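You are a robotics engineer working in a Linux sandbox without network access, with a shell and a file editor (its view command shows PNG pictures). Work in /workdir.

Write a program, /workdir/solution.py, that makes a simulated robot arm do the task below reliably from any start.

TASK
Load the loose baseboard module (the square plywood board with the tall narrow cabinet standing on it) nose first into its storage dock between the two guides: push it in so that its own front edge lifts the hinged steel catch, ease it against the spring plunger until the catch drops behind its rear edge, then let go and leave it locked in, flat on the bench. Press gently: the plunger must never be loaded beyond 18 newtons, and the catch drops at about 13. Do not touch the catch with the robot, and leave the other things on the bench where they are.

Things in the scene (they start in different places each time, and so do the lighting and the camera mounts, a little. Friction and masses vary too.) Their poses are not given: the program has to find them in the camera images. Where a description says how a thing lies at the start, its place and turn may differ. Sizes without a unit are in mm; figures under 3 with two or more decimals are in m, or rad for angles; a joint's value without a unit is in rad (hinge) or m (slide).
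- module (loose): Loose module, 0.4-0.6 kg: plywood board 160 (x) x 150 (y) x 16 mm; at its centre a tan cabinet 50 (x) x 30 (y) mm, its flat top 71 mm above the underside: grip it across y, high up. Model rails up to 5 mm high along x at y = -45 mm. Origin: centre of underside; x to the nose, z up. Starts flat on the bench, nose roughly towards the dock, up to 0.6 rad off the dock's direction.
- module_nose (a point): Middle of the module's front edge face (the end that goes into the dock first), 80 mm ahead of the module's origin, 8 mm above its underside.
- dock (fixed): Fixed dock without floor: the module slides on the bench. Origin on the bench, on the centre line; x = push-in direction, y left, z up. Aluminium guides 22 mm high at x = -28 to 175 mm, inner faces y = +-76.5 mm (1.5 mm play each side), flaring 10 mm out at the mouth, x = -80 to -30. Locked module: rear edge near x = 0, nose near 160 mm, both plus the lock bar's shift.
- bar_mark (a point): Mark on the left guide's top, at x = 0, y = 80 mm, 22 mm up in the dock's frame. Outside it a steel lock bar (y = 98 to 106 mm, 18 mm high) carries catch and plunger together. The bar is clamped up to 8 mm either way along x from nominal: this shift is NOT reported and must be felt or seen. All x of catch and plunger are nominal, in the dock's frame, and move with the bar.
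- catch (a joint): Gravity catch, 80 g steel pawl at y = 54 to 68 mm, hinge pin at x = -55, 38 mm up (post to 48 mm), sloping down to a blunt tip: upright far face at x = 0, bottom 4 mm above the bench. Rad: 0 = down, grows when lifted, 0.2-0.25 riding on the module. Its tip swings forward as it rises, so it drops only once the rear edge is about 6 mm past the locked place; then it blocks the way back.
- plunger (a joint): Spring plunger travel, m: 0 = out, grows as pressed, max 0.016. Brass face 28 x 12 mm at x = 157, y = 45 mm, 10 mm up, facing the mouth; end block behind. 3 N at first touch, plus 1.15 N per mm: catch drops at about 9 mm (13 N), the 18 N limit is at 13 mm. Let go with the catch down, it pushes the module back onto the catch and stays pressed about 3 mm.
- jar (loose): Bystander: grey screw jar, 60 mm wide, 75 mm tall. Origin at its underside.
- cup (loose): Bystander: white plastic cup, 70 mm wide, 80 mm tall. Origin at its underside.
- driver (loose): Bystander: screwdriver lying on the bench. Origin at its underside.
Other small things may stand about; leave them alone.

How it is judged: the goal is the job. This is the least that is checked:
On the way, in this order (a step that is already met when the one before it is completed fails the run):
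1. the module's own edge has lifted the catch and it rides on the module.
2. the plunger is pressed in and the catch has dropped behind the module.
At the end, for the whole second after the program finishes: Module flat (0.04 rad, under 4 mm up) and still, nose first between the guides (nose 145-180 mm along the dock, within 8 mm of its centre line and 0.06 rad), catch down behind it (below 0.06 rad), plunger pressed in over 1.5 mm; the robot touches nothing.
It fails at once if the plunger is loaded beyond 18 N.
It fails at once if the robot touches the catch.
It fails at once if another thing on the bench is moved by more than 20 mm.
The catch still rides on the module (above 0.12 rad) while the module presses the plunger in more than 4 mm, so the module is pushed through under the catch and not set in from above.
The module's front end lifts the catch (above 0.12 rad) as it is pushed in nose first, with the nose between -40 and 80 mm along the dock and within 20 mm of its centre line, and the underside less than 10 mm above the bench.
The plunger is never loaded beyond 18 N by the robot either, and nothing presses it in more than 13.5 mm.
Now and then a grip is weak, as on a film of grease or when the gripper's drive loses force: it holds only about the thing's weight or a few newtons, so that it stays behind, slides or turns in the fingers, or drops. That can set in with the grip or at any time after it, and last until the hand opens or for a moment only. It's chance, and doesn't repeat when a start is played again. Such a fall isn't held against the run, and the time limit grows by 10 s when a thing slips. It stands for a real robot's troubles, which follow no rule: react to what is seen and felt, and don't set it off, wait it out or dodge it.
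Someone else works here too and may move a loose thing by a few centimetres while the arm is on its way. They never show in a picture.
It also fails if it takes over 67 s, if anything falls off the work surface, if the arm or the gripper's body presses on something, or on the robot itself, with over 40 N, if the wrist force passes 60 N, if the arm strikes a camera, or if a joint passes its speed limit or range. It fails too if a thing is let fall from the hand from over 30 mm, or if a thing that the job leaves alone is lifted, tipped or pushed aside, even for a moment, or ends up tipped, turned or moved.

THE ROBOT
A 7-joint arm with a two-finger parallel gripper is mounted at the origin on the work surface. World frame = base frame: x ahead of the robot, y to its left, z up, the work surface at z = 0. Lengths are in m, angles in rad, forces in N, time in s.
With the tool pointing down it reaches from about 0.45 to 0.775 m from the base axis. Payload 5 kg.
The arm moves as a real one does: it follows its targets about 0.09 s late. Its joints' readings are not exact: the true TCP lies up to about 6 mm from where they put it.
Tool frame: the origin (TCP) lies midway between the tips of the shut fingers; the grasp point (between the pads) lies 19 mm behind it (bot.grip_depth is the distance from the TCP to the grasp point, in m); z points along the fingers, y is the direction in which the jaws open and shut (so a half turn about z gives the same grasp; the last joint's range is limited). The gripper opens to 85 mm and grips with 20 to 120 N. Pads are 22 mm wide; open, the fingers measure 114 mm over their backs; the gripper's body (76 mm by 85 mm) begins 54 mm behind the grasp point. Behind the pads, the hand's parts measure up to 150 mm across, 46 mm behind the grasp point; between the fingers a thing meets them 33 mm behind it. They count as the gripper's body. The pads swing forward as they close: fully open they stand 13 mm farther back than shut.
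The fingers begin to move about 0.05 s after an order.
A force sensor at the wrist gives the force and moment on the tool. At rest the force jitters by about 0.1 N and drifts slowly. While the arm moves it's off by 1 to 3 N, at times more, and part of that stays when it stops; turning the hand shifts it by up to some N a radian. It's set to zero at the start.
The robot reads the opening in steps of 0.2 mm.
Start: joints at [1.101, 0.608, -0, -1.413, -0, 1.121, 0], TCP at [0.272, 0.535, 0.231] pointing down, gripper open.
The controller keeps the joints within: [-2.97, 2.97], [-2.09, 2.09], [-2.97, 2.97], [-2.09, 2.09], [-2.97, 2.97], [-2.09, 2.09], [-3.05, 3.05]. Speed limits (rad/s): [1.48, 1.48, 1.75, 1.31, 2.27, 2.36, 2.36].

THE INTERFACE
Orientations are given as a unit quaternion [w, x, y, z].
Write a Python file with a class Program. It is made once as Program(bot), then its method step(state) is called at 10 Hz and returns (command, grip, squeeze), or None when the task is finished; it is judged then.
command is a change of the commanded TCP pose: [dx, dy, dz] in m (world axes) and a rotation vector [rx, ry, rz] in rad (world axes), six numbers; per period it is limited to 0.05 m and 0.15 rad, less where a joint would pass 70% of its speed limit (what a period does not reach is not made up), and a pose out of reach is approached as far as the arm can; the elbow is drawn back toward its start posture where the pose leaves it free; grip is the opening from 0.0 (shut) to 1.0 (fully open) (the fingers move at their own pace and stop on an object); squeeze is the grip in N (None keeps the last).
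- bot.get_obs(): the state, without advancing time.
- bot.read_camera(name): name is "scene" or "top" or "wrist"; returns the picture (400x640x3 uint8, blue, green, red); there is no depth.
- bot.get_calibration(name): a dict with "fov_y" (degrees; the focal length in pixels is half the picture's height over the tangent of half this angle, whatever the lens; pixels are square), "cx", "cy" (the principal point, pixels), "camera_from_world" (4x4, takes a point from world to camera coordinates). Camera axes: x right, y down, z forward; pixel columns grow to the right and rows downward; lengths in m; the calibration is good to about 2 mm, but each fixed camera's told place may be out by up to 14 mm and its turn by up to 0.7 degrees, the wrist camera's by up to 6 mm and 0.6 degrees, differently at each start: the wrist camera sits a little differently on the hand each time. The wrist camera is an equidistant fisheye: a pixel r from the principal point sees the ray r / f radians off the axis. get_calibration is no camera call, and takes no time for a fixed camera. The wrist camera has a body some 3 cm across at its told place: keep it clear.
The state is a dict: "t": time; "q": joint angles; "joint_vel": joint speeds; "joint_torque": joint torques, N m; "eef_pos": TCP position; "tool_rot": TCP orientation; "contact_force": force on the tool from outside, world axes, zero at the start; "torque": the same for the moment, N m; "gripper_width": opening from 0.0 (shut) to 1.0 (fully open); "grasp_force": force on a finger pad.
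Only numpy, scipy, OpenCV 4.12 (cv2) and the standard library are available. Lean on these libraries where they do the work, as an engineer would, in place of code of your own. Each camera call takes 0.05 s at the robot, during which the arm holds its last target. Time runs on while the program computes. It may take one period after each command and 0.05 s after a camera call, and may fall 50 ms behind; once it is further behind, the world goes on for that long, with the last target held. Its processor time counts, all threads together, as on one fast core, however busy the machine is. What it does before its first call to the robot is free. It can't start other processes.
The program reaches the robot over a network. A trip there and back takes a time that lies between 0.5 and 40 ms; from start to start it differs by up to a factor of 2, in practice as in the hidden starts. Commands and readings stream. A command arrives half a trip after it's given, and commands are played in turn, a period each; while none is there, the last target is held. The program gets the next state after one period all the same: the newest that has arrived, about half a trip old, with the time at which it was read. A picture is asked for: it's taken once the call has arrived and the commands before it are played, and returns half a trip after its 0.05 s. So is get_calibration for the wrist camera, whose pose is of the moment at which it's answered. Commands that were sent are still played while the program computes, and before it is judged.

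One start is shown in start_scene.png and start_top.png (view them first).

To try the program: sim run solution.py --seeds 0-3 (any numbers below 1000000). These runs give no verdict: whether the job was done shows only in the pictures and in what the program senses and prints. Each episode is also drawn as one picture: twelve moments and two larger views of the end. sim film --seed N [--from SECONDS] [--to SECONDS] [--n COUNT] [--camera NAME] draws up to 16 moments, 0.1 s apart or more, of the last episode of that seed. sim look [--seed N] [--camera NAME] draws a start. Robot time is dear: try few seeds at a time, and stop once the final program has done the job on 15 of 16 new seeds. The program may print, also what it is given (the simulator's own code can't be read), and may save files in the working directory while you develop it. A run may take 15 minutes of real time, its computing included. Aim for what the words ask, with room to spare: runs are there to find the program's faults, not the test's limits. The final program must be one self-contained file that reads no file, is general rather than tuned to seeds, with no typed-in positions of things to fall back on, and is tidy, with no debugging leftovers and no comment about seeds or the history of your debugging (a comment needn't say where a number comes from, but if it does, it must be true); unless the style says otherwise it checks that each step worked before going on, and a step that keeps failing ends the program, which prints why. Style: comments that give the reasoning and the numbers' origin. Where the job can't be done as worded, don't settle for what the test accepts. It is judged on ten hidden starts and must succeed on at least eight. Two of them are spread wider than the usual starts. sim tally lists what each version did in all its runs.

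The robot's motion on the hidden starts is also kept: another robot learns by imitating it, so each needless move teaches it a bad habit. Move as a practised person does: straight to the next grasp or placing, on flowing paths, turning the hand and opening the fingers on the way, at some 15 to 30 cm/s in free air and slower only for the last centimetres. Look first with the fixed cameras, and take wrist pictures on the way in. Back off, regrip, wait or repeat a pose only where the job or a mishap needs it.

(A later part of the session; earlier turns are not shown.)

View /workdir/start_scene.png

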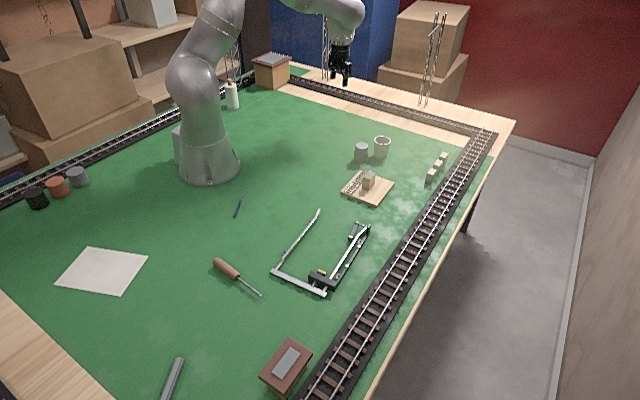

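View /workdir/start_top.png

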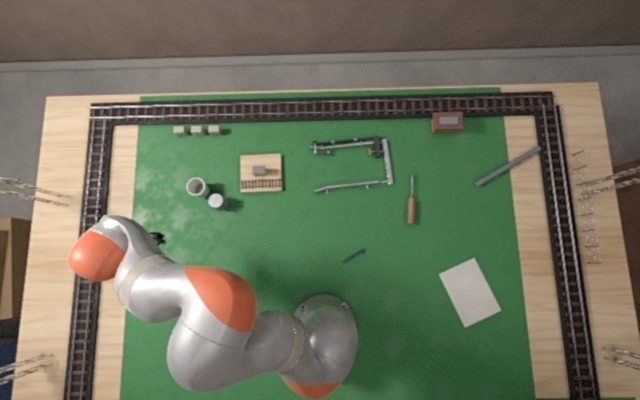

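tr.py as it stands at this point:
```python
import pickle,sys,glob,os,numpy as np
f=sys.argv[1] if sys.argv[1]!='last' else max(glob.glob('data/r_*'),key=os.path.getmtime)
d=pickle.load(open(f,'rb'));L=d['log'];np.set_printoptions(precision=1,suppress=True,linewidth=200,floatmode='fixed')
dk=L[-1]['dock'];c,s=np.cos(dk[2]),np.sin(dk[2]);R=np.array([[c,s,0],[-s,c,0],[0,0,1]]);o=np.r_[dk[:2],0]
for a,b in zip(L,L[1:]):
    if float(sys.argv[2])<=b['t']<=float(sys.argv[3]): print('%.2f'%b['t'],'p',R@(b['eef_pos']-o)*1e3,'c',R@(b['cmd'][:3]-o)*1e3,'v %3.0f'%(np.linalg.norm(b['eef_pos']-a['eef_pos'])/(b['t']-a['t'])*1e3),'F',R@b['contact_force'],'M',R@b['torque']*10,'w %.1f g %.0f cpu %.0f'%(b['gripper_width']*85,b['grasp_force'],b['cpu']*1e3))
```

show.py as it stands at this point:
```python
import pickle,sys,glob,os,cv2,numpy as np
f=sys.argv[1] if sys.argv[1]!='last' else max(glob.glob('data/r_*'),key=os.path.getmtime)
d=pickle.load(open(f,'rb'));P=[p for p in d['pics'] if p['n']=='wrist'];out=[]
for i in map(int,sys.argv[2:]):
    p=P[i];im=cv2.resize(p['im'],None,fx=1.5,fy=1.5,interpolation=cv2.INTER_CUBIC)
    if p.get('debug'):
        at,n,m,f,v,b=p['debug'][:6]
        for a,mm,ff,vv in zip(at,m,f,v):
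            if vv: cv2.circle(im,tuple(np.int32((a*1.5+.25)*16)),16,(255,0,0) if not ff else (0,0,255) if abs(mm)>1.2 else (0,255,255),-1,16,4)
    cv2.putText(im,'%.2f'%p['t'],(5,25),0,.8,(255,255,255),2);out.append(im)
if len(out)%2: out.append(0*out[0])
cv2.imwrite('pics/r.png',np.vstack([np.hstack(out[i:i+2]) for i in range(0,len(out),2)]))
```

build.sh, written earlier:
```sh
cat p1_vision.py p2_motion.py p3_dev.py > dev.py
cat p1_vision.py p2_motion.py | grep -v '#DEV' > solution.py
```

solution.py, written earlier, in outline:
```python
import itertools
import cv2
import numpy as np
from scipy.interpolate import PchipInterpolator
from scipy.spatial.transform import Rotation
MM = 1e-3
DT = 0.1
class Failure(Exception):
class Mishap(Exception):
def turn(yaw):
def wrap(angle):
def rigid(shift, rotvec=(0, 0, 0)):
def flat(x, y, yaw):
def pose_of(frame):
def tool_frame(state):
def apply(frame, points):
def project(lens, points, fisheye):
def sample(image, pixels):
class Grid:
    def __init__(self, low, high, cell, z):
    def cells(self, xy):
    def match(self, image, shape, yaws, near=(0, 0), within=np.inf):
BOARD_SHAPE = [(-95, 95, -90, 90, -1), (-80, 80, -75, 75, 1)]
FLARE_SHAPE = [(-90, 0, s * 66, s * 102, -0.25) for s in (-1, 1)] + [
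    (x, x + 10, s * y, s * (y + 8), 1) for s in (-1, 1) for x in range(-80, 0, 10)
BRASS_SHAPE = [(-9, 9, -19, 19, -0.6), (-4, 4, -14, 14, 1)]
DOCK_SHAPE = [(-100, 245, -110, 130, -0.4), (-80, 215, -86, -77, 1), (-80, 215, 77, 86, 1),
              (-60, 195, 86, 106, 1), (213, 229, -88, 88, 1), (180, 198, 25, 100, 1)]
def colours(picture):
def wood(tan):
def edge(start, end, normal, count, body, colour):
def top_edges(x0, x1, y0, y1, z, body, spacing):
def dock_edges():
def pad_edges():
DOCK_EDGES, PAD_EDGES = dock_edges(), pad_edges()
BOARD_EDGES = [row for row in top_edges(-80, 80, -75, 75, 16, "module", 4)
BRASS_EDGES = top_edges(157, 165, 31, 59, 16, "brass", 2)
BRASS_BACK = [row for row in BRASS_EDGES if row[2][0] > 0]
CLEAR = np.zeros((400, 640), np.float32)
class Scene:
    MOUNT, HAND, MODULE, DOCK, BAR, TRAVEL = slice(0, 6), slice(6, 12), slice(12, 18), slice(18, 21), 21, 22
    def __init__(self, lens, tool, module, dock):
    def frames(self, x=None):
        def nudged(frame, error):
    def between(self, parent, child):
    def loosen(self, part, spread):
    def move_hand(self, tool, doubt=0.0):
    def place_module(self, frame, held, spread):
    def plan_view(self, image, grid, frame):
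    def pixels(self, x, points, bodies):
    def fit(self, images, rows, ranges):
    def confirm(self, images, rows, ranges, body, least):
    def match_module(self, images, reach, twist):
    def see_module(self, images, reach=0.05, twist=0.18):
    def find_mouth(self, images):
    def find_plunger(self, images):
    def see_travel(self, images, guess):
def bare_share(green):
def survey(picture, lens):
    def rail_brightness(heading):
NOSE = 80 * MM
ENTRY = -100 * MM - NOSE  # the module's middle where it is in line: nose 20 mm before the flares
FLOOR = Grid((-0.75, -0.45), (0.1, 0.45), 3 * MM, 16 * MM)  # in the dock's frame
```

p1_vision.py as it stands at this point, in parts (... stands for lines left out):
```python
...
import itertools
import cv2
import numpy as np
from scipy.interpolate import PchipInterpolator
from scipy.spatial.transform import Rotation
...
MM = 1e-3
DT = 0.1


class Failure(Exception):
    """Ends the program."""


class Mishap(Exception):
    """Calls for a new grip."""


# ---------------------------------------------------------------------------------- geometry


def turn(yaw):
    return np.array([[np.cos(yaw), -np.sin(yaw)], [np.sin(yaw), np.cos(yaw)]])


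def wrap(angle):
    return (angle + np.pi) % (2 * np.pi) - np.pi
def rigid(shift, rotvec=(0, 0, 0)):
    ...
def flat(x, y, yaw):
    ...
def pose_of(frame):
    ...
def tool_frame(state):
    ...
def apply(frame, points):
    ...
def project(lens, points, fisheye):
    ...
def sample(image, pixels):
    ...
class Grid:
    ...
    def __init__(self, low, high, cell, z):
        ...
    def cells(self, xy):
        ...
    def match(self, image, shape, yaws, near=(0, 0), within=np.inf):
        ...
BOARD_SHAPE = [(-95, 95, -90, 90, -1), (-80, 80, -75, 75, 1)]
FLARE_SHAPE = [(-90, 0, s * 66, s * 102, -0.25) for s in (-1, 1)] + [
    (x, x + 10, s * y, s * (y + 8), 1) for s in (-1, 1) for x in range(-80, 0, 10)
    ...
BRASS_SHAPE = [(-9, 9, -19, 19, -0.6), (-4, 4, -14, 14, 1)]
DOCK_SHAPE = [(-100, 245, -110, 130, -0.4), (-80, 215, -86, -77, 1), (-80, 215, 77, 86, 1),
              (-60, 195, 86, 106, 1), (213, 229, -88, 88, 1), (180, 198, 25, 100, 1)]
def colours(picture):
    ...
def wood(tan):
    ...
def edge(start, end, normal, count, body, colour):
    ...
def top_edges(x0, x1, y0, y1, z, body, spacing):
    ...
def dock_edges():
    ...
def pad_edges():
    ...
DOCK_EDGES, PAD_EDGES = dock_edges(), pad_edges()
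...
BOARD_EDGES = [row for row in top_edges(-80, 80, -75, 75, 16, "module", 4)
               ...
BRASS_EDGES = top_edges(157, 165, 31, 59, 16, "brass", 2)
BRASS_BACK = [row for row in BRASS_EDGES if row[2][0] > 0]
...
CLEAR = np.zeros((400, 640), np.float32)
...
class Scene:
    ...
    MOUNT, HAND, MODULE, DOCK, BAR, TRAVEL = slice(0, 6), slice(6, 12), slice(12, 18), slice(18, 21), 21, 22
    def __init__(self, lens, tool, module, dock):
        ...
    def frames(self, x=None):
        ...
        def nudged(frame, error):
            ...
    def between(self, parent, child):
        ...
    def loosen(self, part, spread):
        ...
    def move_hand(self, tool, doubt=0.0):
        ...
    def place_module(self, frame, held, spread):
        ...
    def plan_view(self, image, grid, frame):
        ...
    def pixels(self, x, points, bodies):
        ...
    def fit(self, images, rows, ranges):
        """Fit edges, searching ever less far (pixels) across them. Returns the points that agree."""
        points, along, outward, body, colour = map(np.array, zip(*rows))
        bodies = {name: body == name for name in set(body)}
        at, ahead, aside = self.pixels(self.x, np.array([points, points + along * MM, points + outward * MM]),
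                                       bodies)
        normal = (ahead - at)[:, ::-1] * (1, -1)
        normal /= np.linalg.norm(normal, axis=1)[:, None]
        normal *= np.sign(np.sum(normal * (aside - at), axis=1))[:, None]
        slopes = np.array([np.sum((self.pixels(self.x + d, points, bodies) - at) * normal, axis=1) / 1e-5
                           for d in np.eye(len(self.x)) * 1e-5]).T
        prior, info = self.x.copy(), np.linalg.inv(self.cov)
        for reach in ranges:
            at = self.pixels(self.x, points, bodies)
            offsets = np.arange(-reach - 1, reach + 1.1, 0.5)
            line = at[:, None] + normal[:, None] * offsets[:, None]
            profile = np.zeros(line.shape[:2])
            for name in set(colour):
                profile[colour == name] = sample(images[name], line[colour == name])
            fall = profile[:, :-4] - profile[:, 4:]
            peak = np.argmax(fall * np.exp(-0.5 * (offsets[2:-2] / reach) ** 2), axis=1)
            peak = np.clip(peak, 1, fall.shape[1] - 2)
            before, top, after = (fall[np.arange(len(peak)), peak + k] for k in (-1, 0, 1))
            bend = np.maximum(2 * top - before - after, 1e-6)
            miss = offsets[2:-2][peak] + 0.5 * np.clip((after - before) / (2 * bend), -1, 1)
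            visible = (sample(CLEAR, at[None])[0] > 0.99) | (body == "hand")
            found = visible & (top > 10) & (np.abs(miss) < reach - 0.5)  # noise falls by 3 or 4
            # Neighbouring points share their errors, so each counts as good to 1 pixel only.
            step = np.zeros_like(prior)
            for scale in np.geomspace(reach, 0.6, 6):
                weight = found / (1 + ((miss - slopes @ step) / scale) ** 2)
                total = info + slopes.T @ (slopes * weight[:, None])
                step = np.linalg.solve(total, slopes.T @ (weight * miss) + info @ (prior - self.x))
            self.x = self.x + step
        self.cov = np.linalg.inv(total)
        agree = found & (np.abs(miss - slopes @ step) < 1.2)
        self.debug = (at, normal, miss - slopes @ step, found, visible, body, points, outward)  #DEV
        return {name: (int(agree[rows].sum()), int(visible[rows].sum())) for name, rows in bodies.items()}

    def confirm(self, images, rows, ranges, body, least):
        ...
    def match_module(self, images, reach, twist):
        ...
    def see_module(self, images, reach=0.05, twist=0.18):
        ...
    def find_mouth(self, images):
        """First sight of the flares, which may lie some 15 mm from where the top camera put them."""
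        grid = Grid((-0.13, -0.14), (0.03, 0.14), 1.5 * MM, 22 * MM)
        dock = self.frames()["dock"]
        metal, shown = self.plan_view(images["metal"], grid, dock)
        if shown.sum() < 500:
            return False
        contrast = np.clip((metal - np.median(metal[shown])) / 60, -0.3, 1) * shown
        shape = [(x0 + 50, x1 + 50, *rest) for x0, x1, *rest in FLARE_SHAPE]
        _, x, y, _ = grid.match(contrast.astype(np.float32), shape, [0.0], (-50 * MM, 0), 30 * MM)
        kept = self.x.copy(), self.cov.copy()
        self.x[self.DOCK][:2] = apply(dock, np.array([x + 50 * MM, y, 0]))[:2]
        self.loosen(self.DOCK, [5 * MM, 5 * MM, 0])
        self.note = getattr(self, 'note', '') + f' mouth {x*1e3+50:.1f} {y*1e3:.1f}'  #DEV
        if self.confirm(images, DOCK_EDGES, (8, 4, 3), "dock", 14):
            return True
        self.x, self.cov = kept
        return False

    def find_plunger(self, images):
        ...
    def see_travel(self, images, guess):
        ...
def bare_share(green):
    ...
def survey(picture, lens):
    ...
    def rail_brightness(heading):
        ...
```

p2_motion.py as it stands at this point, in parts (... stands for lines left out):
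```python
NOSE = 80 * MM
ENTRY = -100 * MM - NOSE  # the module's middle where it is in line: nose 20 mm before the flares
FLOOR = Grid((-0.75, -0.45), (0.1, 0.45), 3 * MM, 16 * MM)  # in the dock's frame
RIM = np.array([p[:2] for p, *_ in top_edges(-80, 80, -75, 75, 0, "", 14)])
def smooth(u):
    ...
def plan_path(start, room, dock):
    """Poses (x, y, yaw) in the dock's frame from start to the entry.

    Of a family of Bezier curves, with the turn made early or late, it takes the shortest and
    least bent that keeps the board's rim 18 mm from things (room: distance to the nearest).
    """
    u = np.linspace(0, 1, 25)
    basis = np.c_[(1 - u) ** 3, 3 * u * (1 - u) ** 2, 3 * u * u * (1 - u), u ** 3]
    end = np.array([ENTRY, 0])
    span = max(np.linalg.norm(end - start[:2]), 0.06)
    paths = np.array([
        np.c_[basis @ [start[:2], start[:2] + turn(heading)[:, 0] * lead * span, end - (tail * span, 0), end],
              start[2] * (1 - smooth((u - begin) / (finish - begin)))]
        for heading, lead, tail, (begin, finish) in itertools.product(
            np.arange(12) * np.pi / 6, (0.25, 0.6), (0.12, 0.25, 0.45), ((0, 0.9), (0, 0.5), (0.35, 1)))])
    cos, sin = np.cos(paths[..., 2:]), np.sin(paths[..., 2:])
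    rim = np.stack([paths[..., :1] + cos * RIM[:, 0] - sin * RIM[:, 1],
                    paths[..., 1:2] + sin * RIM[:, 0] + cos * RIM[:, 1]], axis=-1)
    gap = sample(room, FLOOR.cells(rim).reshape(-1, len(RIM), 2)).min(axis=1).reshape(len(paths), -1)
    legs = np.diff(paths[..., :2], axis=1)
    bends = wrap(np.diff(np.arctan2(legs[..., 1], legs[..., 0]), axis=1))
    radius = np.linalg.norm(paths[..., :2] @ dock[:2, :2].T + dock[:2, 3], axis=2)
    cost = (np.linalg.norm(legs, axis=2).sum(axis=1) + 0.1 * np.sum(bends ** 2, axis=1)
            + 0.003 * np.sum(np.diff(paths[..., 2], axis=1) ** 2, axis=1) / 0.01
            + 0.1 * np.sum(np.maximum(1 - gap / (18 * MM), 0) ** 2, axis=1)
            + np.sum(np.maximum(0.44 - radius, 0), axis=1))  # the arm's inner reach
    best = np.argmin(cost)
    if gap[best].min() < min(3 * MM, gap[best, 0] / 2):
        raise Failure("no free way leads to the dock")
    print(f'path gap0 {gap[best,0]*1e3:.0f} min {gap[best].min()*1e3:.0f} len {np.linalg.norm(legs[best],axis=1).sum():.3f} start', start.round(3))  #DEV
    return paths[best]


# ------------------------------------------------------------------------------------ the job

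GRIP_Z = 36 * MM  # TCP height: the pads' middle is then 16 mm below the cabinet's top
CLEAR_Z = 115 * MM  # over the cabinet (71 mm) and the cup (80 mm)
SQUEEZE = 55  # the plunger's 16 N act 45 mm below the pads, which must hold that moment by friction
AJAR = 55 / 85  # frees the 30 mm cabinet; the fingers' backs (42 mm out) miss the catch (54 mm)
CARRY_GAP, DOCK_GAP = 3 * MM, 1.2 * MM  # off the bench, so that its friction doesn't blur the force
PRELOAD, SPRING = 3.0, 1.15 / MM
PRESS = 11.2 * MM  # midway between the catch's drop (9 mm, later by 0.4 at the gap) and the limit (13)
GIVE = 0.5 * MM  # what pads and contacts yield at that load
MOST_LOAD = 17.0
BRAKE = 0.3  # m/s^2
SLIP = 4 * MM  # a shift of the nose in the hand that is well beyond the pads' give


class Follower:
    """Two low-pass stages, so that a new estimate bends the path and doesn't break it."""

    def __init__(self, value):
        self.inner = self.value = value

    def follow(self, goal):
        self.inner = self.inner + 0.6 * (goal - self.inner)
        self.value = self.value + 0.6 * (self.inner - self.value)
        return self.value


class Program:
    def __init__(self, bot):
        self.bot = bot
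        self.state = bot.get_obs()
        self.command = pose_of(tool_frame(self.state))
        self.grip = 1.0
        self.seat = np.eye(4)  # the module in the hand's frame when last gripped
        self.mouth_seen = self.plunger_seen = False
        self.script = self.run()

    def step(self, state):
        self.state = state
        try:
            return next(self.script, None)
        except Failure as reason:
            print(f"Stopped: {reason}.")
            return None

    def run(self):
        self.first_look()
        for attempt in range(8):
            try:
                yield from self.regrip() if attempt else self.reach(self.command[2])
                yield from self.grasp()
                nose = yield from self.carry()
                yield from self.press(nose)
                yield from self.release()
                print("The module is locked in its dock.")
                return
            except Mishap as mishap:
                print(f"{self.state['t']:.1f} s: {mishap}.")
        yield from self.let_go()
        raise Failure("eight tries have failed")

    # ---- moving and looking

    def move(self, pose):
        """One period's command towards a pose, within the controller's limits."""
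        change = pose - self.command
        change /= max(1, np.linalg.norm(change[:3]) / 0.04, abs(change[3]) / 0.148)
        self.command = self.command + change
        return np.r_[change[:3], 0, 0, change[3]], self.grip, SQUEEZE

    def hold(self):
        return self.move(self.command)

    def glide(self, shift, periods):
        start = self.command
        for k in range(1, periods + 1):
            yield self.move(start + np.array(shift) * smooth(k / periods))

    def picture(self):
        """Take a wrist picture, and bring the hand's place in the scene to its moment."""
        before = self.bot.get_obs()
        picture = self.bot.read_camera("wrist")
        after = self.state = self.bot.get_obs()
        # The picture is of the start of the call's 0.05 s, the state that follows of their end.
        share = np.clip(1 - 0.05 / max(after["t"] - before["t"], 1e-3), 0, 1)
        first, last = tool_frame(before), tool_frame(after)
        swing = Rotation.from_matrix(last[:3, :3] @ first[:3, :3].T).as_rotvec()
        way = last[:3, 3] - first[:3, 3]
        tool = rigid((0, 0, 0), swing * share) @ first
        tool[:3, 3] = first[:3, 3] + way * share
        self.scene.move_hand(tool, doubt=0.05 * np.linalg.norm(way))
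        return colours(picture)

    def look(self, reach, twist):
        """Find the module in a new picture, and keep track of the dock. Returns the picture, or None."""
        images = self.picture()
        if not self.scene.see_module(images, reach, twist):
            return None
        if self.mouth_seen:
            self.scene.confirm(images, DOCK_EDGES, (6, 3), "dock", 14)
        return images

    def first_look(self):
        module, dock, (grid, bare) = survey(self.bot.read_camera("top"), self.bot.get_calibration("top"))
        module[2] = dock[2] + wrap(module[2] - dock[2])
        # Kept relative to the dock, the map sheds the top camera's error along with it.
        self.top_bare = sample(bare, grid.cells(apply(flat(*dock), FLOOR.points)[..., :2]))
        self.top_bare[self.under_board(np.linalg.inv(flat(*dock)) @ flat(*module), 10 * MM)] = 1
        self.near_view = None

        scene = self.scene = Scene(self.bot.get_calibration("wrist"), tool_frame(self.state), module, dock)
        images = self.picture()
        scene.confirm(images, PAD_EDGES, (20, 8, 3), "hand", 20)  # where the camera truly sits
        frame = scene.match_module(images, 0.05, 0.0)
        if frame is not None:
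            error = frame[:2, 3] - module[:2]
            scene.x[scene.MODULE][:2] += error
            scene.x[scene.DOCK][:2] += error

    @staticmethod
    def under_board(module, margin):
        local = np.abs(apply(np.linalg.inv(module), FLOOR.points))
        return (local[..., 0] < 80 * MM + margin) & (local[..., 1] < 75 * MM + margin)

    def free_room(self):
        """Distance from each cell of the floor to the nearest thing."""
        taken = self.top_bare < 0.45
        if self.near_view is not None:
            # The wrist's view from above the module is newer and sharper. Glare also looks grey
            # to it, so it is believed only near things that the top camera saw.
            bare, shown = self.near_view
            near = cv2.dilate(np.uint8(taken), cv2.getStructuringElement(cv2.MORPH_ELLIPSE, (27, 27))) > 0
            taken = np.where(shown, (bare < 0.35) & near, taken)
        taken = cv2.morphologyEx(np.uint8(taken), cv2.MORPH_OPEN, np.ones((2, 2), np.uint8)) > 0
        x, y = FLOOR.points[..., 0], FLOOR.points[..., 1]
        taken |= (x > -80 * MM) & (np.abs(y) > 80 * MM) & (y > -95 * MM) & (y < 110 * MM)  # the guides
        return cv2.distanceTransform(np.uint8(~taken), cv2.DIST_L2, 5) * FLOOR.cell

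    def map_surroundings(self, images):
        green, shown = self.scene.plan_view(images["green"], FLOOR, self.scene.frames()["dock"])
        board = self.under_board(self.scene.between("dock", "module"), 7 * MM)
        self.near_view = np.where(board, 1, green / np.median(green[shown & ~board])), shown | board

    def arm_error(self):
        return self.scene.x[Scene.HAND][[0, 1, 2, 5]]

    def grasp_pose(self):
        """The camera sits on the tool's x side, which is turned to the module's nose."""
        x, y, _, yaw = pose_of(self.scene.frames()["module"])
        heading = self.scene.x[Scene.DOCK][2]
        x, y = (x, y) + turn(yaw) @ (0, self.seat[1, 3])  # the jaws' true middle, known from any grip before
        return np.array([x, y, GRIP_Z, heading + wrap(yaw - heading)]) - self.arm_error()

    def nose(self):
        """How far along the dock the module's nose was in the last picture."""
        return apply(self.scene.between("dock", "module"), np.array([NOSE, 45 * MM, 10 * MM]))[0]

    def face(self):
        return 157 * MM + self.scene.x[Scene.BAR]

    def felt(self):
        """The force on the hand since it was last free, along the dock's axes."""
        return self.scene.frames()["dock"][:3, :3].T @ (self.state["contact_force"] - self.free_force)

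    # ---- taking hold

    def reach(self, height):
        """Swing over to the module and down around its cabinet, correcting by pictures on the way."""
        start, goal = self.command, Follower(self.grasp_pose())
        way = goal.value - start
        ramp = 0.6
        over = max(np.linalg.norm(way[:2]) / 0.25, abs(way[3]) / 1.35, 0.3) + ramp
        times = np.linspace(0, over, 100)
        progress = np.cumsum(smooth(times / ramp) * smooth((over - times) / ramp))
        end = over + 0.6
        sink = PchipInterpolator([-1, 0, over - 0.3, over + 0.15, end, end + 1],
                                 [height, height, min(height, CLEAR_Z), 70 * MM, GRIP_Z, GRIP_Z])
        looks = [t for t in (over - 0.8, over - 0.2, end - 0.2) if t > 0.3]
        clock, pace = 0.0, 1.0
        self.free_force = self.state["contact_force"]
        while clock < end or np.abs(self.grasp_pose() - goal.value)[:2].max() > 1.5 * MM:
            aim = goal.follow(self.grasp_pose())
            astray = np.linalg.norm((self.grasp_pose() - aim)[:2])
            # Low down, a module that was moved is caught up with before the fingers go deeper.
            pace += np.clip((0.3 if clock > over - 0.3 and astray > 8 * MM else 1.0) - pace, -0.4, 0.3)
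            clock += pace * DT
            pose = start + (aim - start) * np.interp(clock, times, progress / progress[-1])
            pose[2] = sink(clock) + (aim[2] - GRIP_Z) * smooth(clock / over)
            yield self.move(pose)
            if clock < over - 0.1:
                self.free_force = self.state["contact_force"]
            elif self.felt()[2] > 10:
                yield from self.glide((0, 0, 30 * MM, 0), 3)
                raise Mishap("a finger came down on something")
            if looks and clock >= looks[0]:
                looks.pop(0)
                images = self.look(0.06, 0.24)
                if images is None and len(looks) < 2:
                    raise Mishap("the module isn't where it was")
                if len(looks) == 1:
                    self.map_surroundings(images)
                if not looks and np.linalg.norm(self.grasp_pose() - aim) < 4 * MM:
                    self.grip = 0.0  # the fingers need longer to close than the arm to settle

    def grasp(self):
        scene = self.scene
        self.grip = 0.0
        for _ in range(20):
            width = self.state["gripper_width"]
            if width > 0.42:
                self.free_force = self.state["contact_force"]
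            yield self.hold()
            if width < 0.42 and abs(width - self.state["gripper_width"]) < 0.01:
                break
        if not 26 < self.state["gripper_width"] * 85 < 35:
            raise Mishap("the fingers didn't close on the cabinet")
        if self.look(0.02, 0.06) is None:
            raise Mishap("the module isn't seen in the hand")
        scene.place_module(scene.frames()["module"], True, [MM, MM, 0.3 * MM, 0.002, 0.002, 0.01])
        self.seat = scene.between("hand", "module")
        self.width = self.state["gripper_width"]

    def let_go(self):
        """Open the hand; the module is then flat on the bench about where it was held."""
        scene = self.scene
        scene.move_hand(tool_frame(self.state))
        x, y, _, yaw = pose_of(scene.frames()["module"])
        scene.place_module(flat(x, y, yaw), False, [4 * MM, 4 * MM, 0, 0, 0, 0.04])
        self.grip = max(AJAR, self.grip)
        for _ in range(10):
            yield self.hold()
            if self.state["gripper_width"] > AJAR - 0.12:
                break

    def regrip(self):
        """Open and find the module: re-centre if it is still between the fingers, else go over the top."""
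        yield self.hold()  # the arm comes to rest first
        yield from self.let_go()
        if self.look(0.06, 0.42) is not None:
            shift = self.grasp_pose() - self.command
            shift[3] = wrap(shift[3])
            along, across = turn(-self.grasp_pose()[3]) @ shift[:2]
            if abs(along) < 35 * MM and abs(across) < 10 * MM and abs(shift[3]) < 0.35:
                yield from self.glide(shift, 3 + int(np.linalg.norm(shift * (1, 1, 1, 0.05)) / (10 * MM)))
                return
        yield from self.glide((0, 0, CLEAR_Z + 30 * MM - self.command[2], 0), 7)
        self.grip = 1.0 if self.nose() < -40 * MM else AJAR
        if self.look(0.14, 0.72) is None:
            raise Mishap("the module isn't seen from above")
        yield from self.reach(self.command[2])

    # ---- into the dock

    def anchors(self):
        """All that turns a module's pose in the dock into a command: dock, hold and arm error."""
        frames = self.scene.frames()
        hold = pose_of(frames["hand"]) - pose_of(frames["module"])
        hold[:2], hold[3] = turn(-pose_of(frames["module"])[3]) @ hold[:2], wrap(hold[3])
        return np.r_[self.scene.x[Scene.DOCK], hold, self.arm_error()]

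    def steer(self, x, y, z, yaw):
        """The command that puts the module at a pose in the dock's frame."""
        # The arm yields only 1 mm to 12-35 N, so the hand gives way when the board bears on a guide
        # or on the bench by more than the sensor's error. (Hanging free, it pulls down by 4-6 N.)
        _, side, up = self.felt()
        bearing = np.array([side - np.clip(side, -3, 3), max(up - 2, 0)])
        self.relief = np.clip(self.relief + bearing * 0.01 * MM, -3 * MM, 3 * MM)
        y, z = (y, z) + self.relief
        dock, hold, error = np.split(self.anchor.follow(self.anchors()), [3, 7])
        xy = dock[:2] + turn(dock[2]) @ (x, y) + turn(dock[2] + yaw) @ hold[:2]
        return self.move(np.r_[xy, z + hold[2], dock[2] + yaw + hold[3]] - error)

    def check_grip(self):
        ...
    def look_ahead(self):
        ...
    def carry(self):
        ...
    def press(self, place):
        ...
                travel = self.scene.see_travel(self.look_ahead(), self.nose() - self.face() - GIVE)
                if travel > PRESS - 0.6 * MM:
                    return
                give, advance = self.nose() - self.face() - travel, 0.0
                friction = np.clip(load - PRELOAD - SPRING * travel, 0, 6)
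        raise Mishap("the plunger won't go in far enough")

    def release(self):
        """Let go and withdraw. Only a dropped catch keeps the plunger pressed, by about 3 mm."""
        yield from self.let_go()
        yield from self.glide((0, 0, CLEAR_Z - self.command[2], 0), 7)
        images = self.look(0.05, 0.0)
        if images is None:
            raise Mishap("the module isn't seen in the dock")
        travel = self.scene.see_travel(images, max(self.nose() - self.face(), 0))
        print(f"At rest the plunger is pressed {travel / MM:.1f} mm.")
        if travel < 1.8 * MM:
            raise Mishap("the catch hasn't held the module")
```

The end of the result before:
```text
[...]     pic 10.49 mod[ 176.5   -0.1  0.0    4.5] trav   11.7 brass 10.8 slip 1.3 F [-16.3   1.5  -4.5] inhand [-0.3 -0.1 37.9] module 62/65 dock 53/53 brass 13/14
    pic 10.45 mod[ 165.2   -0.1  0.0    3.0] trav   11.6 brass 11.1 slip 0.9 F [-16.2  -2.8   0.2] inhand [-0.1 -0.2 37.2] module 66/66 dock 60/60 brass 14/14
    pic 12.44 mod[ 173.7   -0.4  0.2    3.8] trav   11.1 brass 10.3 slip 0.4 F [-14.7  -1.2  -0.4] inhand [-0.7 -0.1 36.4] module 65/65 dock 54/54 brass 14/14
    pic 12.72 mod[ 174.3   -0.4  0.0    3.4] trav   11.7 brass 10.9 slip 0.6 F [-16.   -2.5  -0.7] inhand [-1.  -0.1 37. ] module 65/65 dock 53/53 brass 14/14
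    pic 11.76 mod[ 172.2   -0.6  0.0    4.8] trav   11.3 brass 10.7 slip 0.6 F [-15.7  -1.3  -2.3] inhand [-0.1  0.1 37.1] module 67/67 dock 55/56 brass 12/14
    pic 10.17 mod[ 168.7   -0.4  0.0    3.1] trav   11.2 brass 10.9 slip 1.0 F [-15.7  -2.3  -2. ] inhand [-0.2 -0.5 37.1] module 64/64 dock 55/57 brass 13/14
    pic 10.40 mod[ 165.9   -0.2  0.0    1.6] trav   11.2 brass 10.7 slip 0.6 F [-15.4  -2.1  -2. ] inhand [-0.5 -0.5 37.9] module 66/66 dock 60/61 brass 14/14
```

```bash
cd /workdir; python3 tr.py data/r_218789_18560.pkl 8.6 12; grep -A16 'seed 13: ran' out.txt | tail -8 | cut -c1-170
cat p1_vision.py p2_motion.py p3_dev.py > probe.py; cat >> probe.py <<'E'

def press(self, place):
    def report(tag):
        im = self.look(0.04, 0.12); tr = self.scene.see_travel(im, max(self.nose() - self.face() - .0003, 0)); self.pending = None; self.scene.note = ''
        print(tag, 't %.1f F' % self.state['t'], self.felt().round(1), 'nose %.2f brass %.2f' % ((self.nose() - self.face()) * 1e3, tr * 1e3))
    def servo(F, n, y=0, z=DOCK_GAP, dither=0):
        nonlocal place
        for k in range(n):
            place += np.clip((F + self.felt()[0]) * .02e-3, -.4e-3, .4e-3)
            self.relief[:] = 0
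            yield self.steer(place - NOSE + dither * (-1) ** k, y, z, 0)
    yield from servo(6, 30); report('6')
    yield from servo(11, 8); report('11')
    yield from servo(16, 10); report('16')
    yield from servo(16, 40); report('16 held')
    yield from servo(13, 16, dither=.3e-3); report('dither')
    yield from servo(15, 10, z=3e-3); report('high')
    yield from servo(15, 10, z=.2e-3, y=.8e-3); report('left')
    yield from servo(15, 10, z=.2e-3, y=-.8e-3); report('right')
    raise Failure('probe')
Program.press = press
E
sim run probe.py --seeds 11 | grep -v '    pic'
```

```text
8.66 p [61.1  0.3 38.7] c [63.9  0.5 38.8] v  27 F [-0.5  1.2 -5.7] M [-0.2 -0.1 -0.4] w 29.2 g 55 cpu 0
8.76 p [63.2  0.3 38.6] c [65.8  0.5 38.8] v  20 F [ 0.5  0.7 -5.4] M [-0.1 -0.3 -0.1] w 29.2 g 55 cpu 1
8.86 p [64.0  0.4 38.6] c [66.3  0.5 38.8] v   9 F [-0.8  0.9 -5.6] M [-0.2  0.5  0.0] w 29.2 g 55 cpu 1
8.96 p [65.6  0.4 38.6] c [66.8  0.5 38.8] v  15 F [ 0.1  0.8 -5.8] M [-0.2 -0.3 -0.3] w 29.2 g 55 cpu 1
9.06 p [66.3  0.4 38.6] c [67.3  0.5 38.8] v   7 F [-0.7  1.3 -5.8] M [-0.3  0.1 -0.2] w 29.2 g 55 cpu 0
9.16 p [66.8  0.4 38.6] c [67.8  0.5 38.8] v   5 F [-0.6  1.3 -6.0] M [-0.2  0.1 -0.1] w 29.2 g 55 cpu 0
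9.26 p [67.3  0.4 38.6] c [68.3  0.5 38.8] v   5 F [-0.7  1.2 -6.0] M [-0.1 -0.1 -0.5] w 29.2 g 55 cpu 0
9.36 p [67.6  0.3 38.6] c [68.8  0.5 38.8] v   3 F [-3.6  0.7 -5.3] M [-0.4  6.9  0.6] w 29.2 g 55 cpu 0
9.46 p [68.0  0.3 38.6] c [69.3  0.6 38.8] v   4 F [-4.0  0.9 -4.7] M [-0.5  7.7  0.8] w 29.2 g 55 cpu 0
9.56 p [68.4  0.3 38.6] c [71.3  0.6 38.8] v   4 F [-6.7  0.5 -4.3] M [-0.6 13.9  1.4] w 29.2 g 56 cpu 0
9.66 p [68.8  0.3 38.6] c [69.8  0.6 38.8] v   3 F [-14.1  -0.0  -3.0] M [-1.5 30.0  3.6] w 29.2 g 56 cpu 0
9.76 p [69.2  0.2 38.6] c [68.3  0.6 38.8] v   4 F [-21.0  -0.0  -1.9] M [-1.7 47.2  6.3] w 29.2 g 56 cpu 0
9.86 p [68.7  0.3 38.5] c [68.3  0.6 38.8] v   5 F [-9.4  2.0 -7.0] M [ 1.0 22.8  3.7] w 29.2 g 55 cpu 0
    pic  4.65 mod[-235.2 -142.0  2.9  343.2] trav -412.0 brass 0.0 slip 0.1 F [ 1.5  6.5 -5.5] inhand [-0.   0.1 36.1] module 67/67
    pic  5.92 mod[-118.8   -9.4  1.8   34.3] trav -277.4 brass 0.0 slip 0.3 F [ 2.  -0.1 -5.4] inhand [ 0.1  0.1 36.1] module 66/67 mouth 13.0 4.0 dock 23/23
    pic  6.60 mod[ -63.2   -0.7  1.8    1.6] trav -220.3 brass 0.0 slip 0.3 F [ 2.4 -0.2 -6. ] inhand [ 0.1  0.2 36.1] module 63/67 dock 67/70
    pic  7.38 mod[  33.5   -0.3  1.3    0.2] trav -123.5 brass 0.0 slip 0.3 F [ 5.5  0.4 -5.4] inhand [ 0.1  0.2 36.2] module 61/67 dock 92/93
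    pic  8.36 mod[ 133.6   -0.3  1.2   -0.1] trav  -16.5 brass 0.0 slip 0.4 F [ 1.3 -0.2 -6.3] inhand [ 0.   0.3 36.2] module 67/67 dock 79/79 brass 35/36
    Stopped: the plunger is blocked at 1.9 mm.
    /workdir/data/r_218789_18560.pkl bar -0.0069 gmax 56.0 q7max 1.65 q4min -2.08
seed 6 drawn, picture: /workdir/pics/film_33_6.png
seed 11: ran (24.13 s, 0.23 s of it while the program computed)
  peaks (forces smoothed over 0.04 s; joint_speed as a share of its limit): {'wrist_N': 19.57, 'joint_speed': 0.43}
  printed:
    path gap0 37 min 24 len 0.220 start [-0.384 -0.08   0.477]
    6 t 11.8 F [-3.   0.2 -4.2] nose 0.30 brass -0.47
    11 t 12.7 F [-8.4 -0.9 -2.8] nose 0.46 brass -0.35
    16 t 13.8 F [-15.2  -1.5  -0.8] nose 0.58 brass -0.21
    16 held t 17.9 F [-16.2  -0.9  -0.9] nose 0.60 brass -0.19
    dither t 19.5 F [-10.4   0.6  -4.2] nose 0.49 brass -0.22
    high t 20.6 F [-15.   -0.3  -6. ] nose 0.64 brass -0.25
    left t 21.7 F [-15.4  -1.9  -0.2] nose 0.54 brass -0.17
    right t 22.8 F [-14.4   2.3  -4.1] nose 0.50 brass -0.19
    Stopped: probe.
    /workdir/data/r_218887_25165.pkl bar -0.0065 gmax 56.0 q7max 1.82 q4min -2.05
seed 11 drawn, picture: /workdir/pics/film_34_11.png
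1 run
```

```bash
cd /workdir; python3 show.py data/r_218621_7196.pkl 0 6 7 8; rm -f pics/look_*; mkdir -p looks; for s in $(seq 14 163); do f=$(sim look --seed $s --camera top | grep -o '/workdir[^ ]*png'); mv $f looks/$s.png; done; cat > dist.py <<'E'
import pickle,glob,cv2,numpy as np
from solution import *
d=pickle.load(open('data/s00.pkl','rb'));ref=d['top'];cal=d['top_cal']
def feat(im):
    b,g,r=cv2.split(im.astype(np.float32));f=cv2.GaussianBlur(((r-g)/(b+g+r+30)),(0,0),2);return f
mask=np.zeros((400,640),np.uint8);mask[85:400,40:620]=255;mask[145:260,150:430]=0;mask[200:,50:370]=0
R=[]
for s in range(14,164):
    im=cv2.imread(f'looks/{s}.png');H=np.eye(3,dtype=np.float32)
    try:
        for sg in (8,2): cc,H=cv2.findTransformECC(cv2.GaussianBlur(feat(im),(0,0),sg),cv2.GaussianBlur(feat(ref),(0,0),sg),H,cv2.MOTION_HOMOGRAPHY,(3,60,1e-5),mask,1)
        w=cv2.warpPerspective(im,H,(640,400));m,k,_=survey(w,cal);m[:2]+=(.01,-.015);k[:2]+=(.01,-.015)
    except Exception as e: print(s,str(e)[:50]);continue
    rel=turn(-k[2])@(m[:2]-k[:2]);line=[np.linalg.norm(k[:2]+turn(k[2])[:,0]*x) for x in np.arange(-.18,.1,.01)]
    R.append([s,cc,min(line),max(line),np.hypot(*m[:2]),np.arctan2(m[1],m[0])-m[2],wrap(m[2]-k[2]),rel[0],rel[1],k[2]])
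R=np.array(R);np.set_printoptions(precision=3,suppress=True,linewidth=200);print('ecc min',R[:,1].min())
for i,n in enumerate('rmin rmax rmod q7 dyaw relx rely dockyaw'.split()):
    o=np.argsort(R[:,i+2]);print(n,[(int(R[j,0]),round(float(R[j,i+2]),3)) for j in (*o[:5],*o[-5:])])
E
python3 dist.py
```

View /workdir/pics/r.png

```text
ecc min 0.8753032402505868
rmin [(60, 0.382), (35, 0.401), (34, 0.411), (65, 0.415), (132, 0.416), (106, 0.623), (118, 0.623), (23, 0.625), (140, 0.628), (138, 0.633)]
rmax [(34, 0.436), (36, 0.443), (151, 0.455), (75, 0.458), (59, 0.467), (140, 0.65), (118, 0.652), (161, 0.657), (23, 0.664), (131, 0.686)]
rmod [(123, 0.447), (43, 0.45), (116, 0.453), (88, 0.466), (79, 0.467), (28, 0.684), (135, 0.69), (49, 0.697), (108, 0.697), (85, 0.7)]
q7 [(156, 1.437), (72, 1.484), (133, 1.51), (153, 1.513), (109, 1.533), (118, 2.472), (85, 2.492), (114, 2.507), (151, 2.508), (21, 2.512)]
dyaw [(114, -0.755), (48, -0.715), (68, -0.63), (115, -0.6), (103, -0.57), (101, 0.555), (19, 0.57), (72, 0.7), (109, 0.715), (156, 0.715)]
relx [(87, -0.501), (156, -0.471), (30, -0.467), (49, -0.466), (129, -0.465), (90, -0.19), (33, -0.188), (47, -0.187), (41, -0.183), (68, -0.159)]
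rely [(92, -0.205), (140, -0.201), (79, -0.19), (63, -0.18), (109, -0.17), (132, 0.186), (126, 0.188), (145, 0.189), (35, 0.2), (60, 0.249)]
dockyaw [(112, -1.762), (89, -1.762), (52, -1.751), (15, -1.751), (100, -1.747), (44, -1.366), (135, -1.366), (97, -1.366), (73, -1.362), (60, -1.362)]
```

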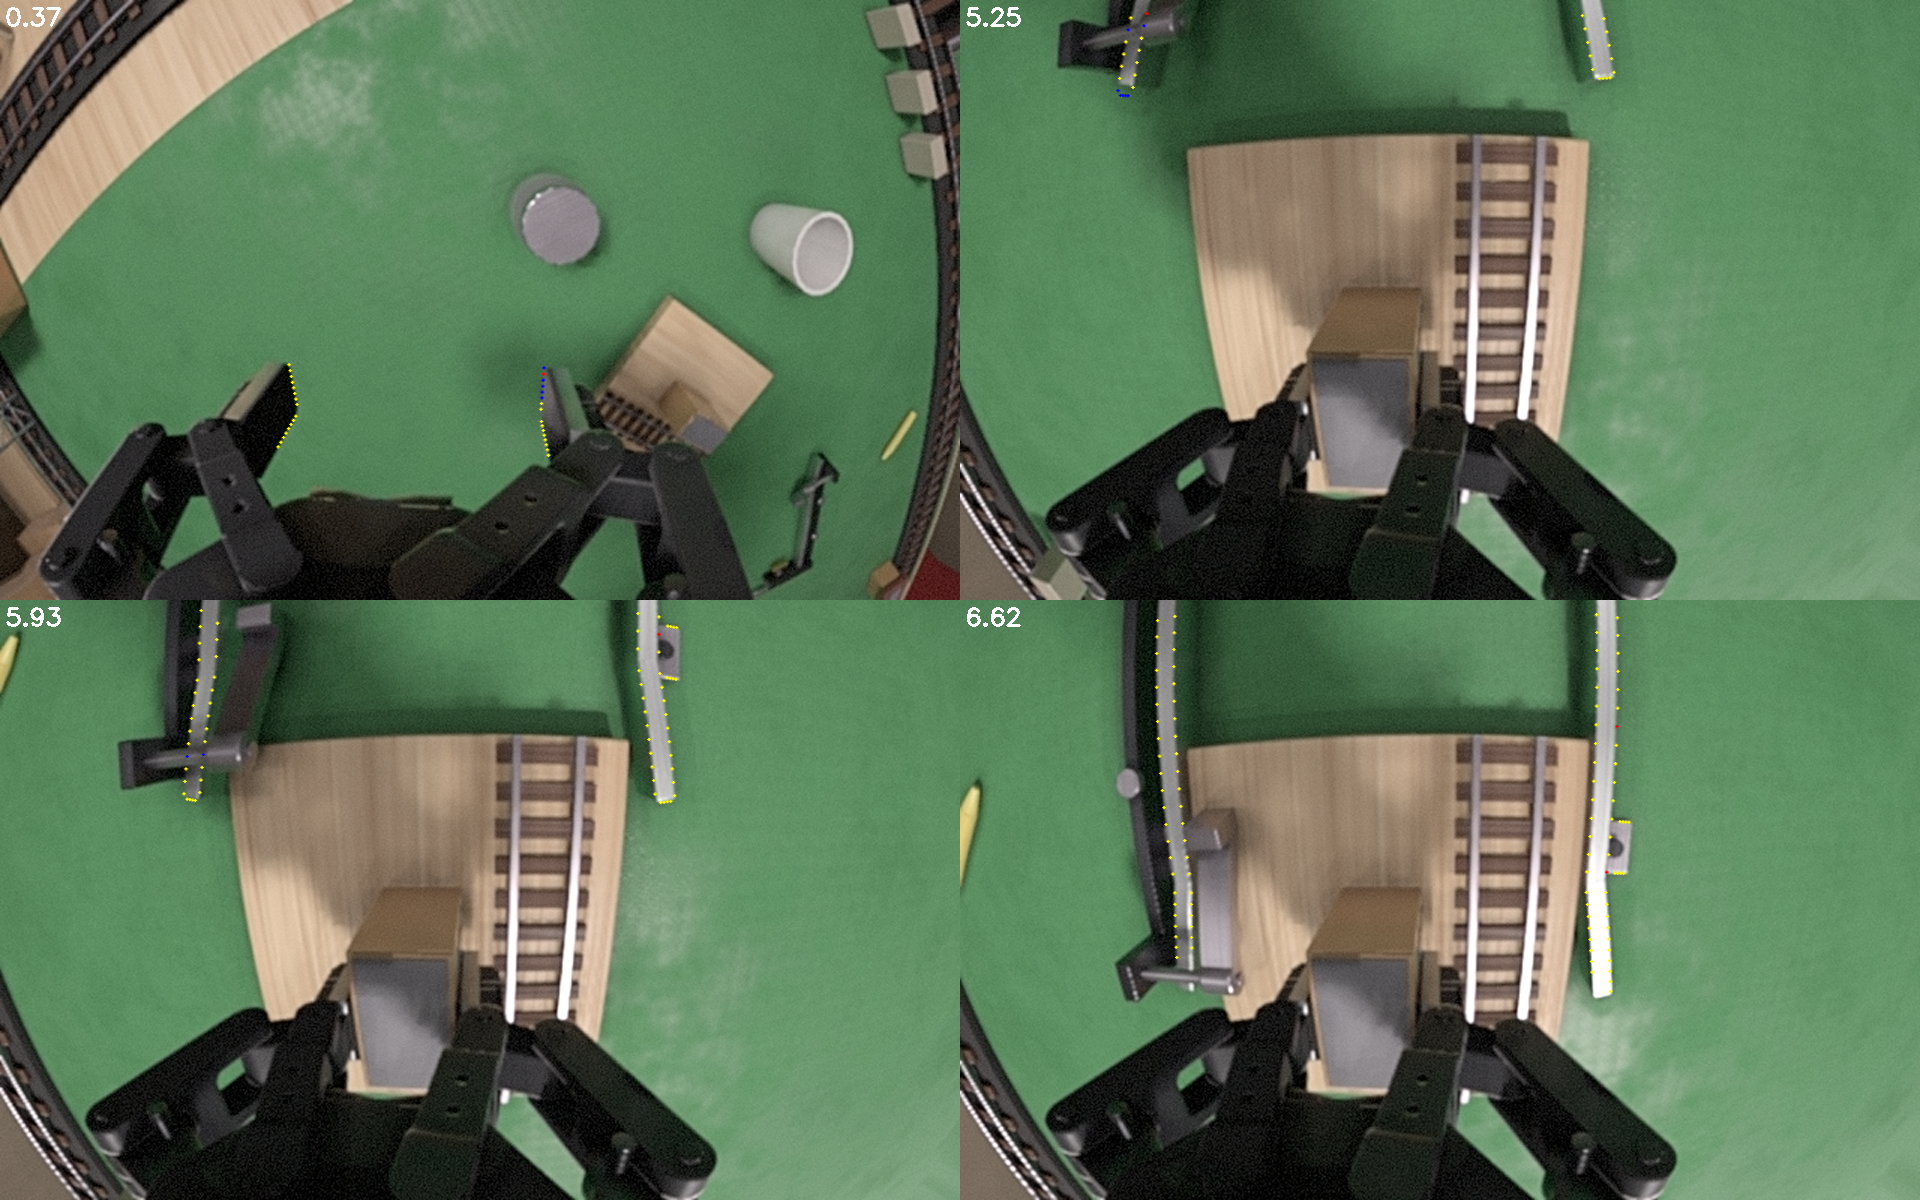

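```bash
cd /workdir; rm data/r_*; python3 - <<'E'
def rep(a,b):
    global s
    assert a in s,a
    s=s.replace(a,b)
s=open('p1_vision.py').read()
rep("np.geomspace(reach, 0.6, 6)","np.geomspace(reach, 0.2 * reach, 6)")
rep("DOCK_EDGES, (8, 4, 3)","DOCK_EDGES, (10, 10, 5, 3)")
rep("self.loosen(self.DOCK, [5 * MM, 5 * MM, 0])","self.loosen(self.DOCK, [5 * MM, 5 * MM, 0.02])")
rep('''class Mishap(Exception):
    """Calls for a new grip."""
''','''class Mishap(Exception):
    """Calls for a new grip."""


class Blocked(Mishap):
    """The plunger pushes back much harder than its spring can."""
''')
open('p1_vision.py','w').write(s)

s=open('p2_motion.py').read()
a=s.index("    def press(self");b=s.index("    def release")
s=s[:a]+'''    def press(self, place):
        """Press the plunger in by sight, while the force bars going further than is safe."""
        give, friction, advance, yields = GIVE, 0.0, 2 * MM, False
        for _ in range(40):
            self.scene.move_hand(tool_frame(self.state))
            depth, load = self.nose() - self.face(), -self.felt()[0]
            excess = load - PRELOAD - SPRING * max(depth, 0)
            if excess > 8:
                yield from self.glide(np.r_[turn(self.command[3]) @ (-1.5 * MM, 0), 0, 0], 1)
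                raise Blocked(f"the plunger doesn't yield ({load:.0f} N at {depth / MM:.1f} mm)")
            # The last command has yet to show in the readings, so it is taken off what remains.
            ahead = min(PRESS + give - depth, (MOST_LOAD + friction - load) / SPRING) - advance
            there = abs(advance) < 0.6 * MM and ahead < 0.25 * MM
            # Until the plunger is felt to yield, each step must be safe against a solid stop too.
            yields = yields or depth > 2.2 * MM and excess < 4
            safe = max(-0.4 * MM - depth, 0) + (MOST_LOAD - 1 - load) / ARM_STIFFNESS - advance
            most = 2 * MM if yields else min(safe, max(-0.4 * MM - depth - advance, 0.45 * MM), 2 * MM)
            advance = max(min(0.7 * ahead, most), -0.5 * MM)
            place += advance
            yield self.steer(place - NOSE, 0, DOCK_GAP, 0)
            self.check_grip()
            if there:
                load = -self.felt()[0]
                travel = self.scene.see_travel(self.look_ahead(), self.nose() - self.face() - GIVE)
                if travel > PRESS - 0.6 * MM:
                    return
                give, advance = self.nose() - self.face() - travel, 0.0
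                friction = np.clip(load - PRELOAD - SPRING * travel, 0, 6)
        raise Mishap("the plunger won't go in far enough")

'''+s[b:]
rep("GIVE = 0.5 * MM","GIVE = 0.6 * MM")
rep("MOST_LOAD = 17.0\n","MOST_LOAD = 17.0\nARM_STIFFNESS = 15 / MM  # sideways, as measured against a solid stop\n")
rep("AJAR = 55 / 85  # frees the 30 mm cabinet; the fingers' backs (42 mm out)","AJAR = 50 / 85  # frees the 30 mm cabinet; the fingers' backs (40 mm out)")
a=s.index("    def run(self):");b=s.index("    # ---- moving and looking")
s=s[:a]+'''    def run(self):
        self.first_look()
        mishaps = []
        while len(mishaps) < 10 and sum(isinstance(m, Blocked) for m in mishaps) < 2:
            try:
                yield from self.regrip() if mishaps else self.reach()
                yield from self.grasp()
                nose = yield from self.carry()
                yield from self.press(nose)
                yield from self.withdraw()
                self.check_lock()
                return
            except Mishap as mishap:
                print(f"{self.state['t']:.1f} s: {mishap}.")
                mishaps.append(mishap)
        yield from self.withdraw()
        raise Failure(f"the module is not locked in after {len(mishaps)} tries, as {mishaps[-1]}")

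'''+s[b:]
a=s.index("    def release(self):")
s=s[:a]+'''    def withdraw(self):
        yield from self.let_go()
        yield from self.glide((0, 0, max(CLEAR_Z - self.command[2], 0), 0), 7)

    def check_lock(self):
        """Only a dropped catch keeps the plunger pressed, by about 3 mm, once the hand has let go."""
        images = self.look(0.05, 0.0)
        if images is None:
            raise Mishap("the module isn't seen in the dock")
        travel = self.scene.see_travel(images, max(self.nose() - self.face(), 0))
        if travel < 1.8 * MM:
            raise Mishap("the catch hasn't held the module")
        print(f"The module is locked in; the plunger rests {travel / MM:.1f} mm pressed.")
'''
rep("def reach(self, height):","def reach(self):")
rep("        way = goal.value - start\n","        way, height = goal.value - start, start[2]\n")
a=s.index("    def regrip(self):");b=s.index("    # ---- into the dock")
s=s[:a]+'''    def regrip(self):
        """Open and find the module: re-centre if it is still between the fingers, else go over the top."""
        yield self.hold()  # the arm comes to rest first
        yield from self.let_go()
        seen = self.look(0.06, 0.42) is not None
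        shift = self.grasp_pose() - self.command
        along, across = turn(-self.grasp_pose()[3]) @ shift[:2]
        if seen and abs(along) < 35 * MM and max(abs(across), abs(shift[2])) < 10 * MM and abs(shift[3]) < 0.35:
            yield from self.glide(shift, 3 + int(np.linalg.norm(shift * (1, 1, 1, 0.05)) / (10 * MM)))
            return

        # A module that isn't seen has stayed behind, hidden by the hand: look back along the way.
        back = np.zeros(4)
        if not seen and self.trail:
            behind = [pose for pose in self.trail if np.linalg.norm((pose - self.trail[-1])[:2]) > 70 * MM]
            back[:2] = ((behind or self.trail[:1])[-1] - self.command)[:2]
            self.scene.x[Scene.MODULE][:2] += back[:2]
            self.trail = []
        start = self.command
        rise = np.array([0, 0, np.clip(start[2] + 0.06 * (not seen), CLEAR_Z + 0.03, 0.25) - start[2], 0])
        for k in range(1, 11):
            yield self.move(start + rise * smooth(k / 8) + back * smooth((k - 3) / 7))
        if self.look(0.14, 0.72) is None:
            raise Mishap("the module isn't seen from above")
        # Fully open, the fingers' backs (57 mm out) could reach the catch (54 mm) or its pin.
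        self.grip = 1.0 if self.nose() < -40 * MM else AJAR
        yield from self.reach()

'''+s[b:]
rep("        self.mouth_seen = self.plunger_seen = False\n","        self.mouth_seen = self.plunger_seen = False\n        self.trail = []  # the commands given since the last grip\n")
rep("        return self.move(np.r_[xy, z + hold[2]","        self.trail.append(self.command)\n        return self.move(np.r_[xy, z + hold[2]")
rep('''        self.width = self.state["gripper_width"]
''','''        self.width, self.trail = self.state["gripper_width"], []
''')
open('p2_motion.py','w').write(s)
E
sh build.sh; cat > summ.sh <<'E'
grep -v -E '^    pic|drawn|printed' out.txt | cut -c1-190; grep -E 'brass 1[0-9]\.|mouth' out.txt | cut -c1-190
E
sim run dev.py --seeds 60,35,114,68,11,131 > out.txt; sh summ.sh
```

```text
seed 60: stopped at 7.30 s: the force at the wrist passed 60 N (7.3 s, 0.19 s of it while the program computed)
  peaks (forces smoothed over 0.04 s; joint_speed as a share of its limit): {'wrist_N': 60.46, 'joint_speed': 0.49}
    path gap0 96 min 24 len 0.328 start [-0.375  0.251 -0.305]
    7.3 s: the module has run into something.
seed 35: stopped at 8.25 s: the force at the wrist passed 60 N (8.25 s, 0.18 s of it while the program computed)
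  peaks (forces smoothed over 0.04 s; joint_speed as a share of its limit): {'wrist_N': 61.73, 'joint_speed': 0.49}; upsets: ['module was moved 22 mm at 1.7 s']
    path gap0 122 min 24 len 0.239 start [-0.299  0.203 -0.167]
    6.9 s: the module has run into something.
    path gap0 0 min 0 len 0.074 start [-0.127  0.02  -0.197]
seed 114: ran (13.62 s, 0.2 s of it while the program computed)
  peaks (forces smoothed over 0.04 s; joint_speed as a share of its limit): {'wrist_N': 15.7, 'joint_speed': 0.49}
    path gap0 163 min 24 len 0.151 start [-0.331  0.001 -0.772]
    The module is locked in; the plunger rests 3.0 mm pressed.
    /workdir/data/r_219561_2285.pkl bar 0.0014 gmax 56.0 q7max 2.27 q4min -1.73
seed 68: ran (14.4 s, 0.16 s of it while the program computed)
  peaks (forces smoothed over 0.04 s; joint_speed as a share of its limit): {'wrist_N': 15.59, 'joint_speed': 0.41}; upsets: ['module was moved 26 mm at 2.2 s']
    path gap0 52 min 24 len 0.032 start [-0.184 -0.003 -0.642]
    7.1 s: the module has slipped 11 mm in the fingers.
    The module is locked in; the plunger rests 2.8 mm pressed.
    /workdir/data/r_219562_2289.pkl bar 0.0073 gmax 55.0 q7max 2.22 q4min -1.9
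seed 11: ran (13.83 s, 0.19 s of it while the program computed)
  peaks (forces smoothed over 0.04 s; joint_speed as a share of its limit): {'wrist_N': 13.75, 'joint_speed': 0.43}
    path gap0 37 min 24 len 0.219 start [-0.384 -0.08   0.478]
    9.6 s: the plunger doesn't yield (13 N at 0.4 mm).
    11.6 s: the plunger doesn't yield (13 N at 0.9 mm).
    Stopped: the module is not locked in after 2 tries, as the plunger doesn't yield (13 N at 0.9 mm).
    /workdir/data/r_219583_4494.pkl bar -0.0064 gmax 56.0 q7max 1.82 q4min -2.05
seed 131: ran (14.12 s, 0.2 s of it while the program computed)
  peaks (forces smoothed over 0.04 s; joint_speed as a share of its limit): {'wrist_N': 13.1, 'joint_speed': 0.37}
    path gap0 44 min 24 len 0.181 start [-0.267 -0.155  0.537]
    9.6 s: the plunger doesn't yield (12 N at 0.8 mm).
    11.9 s: the plunger doesn't yield (13 N at 1.2 mm).
    Stopped: the module is not locked in after 2 tries, as the plunger doesn't yield (13 N at 1.2 mm).
    /workdir/data/r_219586_4722.pkl bar -0.0073 gmax 56.0 q7max 1.89 q4min -1.54
6 run
    pic  6.88 mod[ -98.0   11.5  2.7    8.8] trav -255.3 brass 0.0 slip 0.1 F [ 2.2 -0.5 -4.4] inhand [-0.1 -0.3 35.6] module 69/69 mouth -2.0 8.5 dock 36/36
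    pic  6.06 mod[-103.7   -0.3  3.5   22.6] trav -261.7 brass 0.0 slip 0.3 F [ 1.7 -0.1 -4.7] inhand [ 0.  -0.2 35.9] module 65/65 mouth 1.0 5.5 dock 37/39
    pic  6.38 mod[-112.7   -4.7  1.8   11.3] trav -270.2 brass 0.0 slip 0.1 F [ 2.3 -0.7 -6.2] inhand [-0.2 -0.1 36.1] module 66/66 mouth 13.0 4.0 dock 29/32
    pic 11.32 mod[ 169.6   -0.1  0.0    3.2] trav   11.1 brass 10.9 slip 0.8 F [-16.1  -1.7  -1.3] inhand [-0.5 -0.2 37. ] module 66/66 dock 56/56 brass 11/14
    pic  5.72 mod[-107.9    5.5  2.6    9.0] trav -265.3 brass 0.0 slip 0.0 F [ 2.4  0.5 -4.5] inhand [-0.3  0.  35.9] module 66/66 mouth 4.0 -8.0 dock 31/31
    pic 12.11 mod[ 175.9   -0.3  0.0    2.9] trav   11.5 brass 10.9 slip 0.6 F [-16.   -0.8  -0.5] inhand [-0.4 -0.1 37.4] module 66/66 dock 55/55 brass 14/14
    pic  6.02 mod[-107.7   -2.6  3.1   16.9] trav -265.5 brass 0.0 slip 0.3 F [ 2.1  0.1 -5.1] inhand [ 0.5  0.5 35.8] module 64/65 mouth 4.0 -0.5 dock 33/36
    pic  5.77 mod[-105.7   -9.4  2.1   16.8] trav -263.5 brass 0.0 slip 0.2 F [ 1.6 -0.  -3.4] inhand [ 0.2 -0.1 35.4] module 67/67 mouth 5.5 7.0 dock 29/32
```

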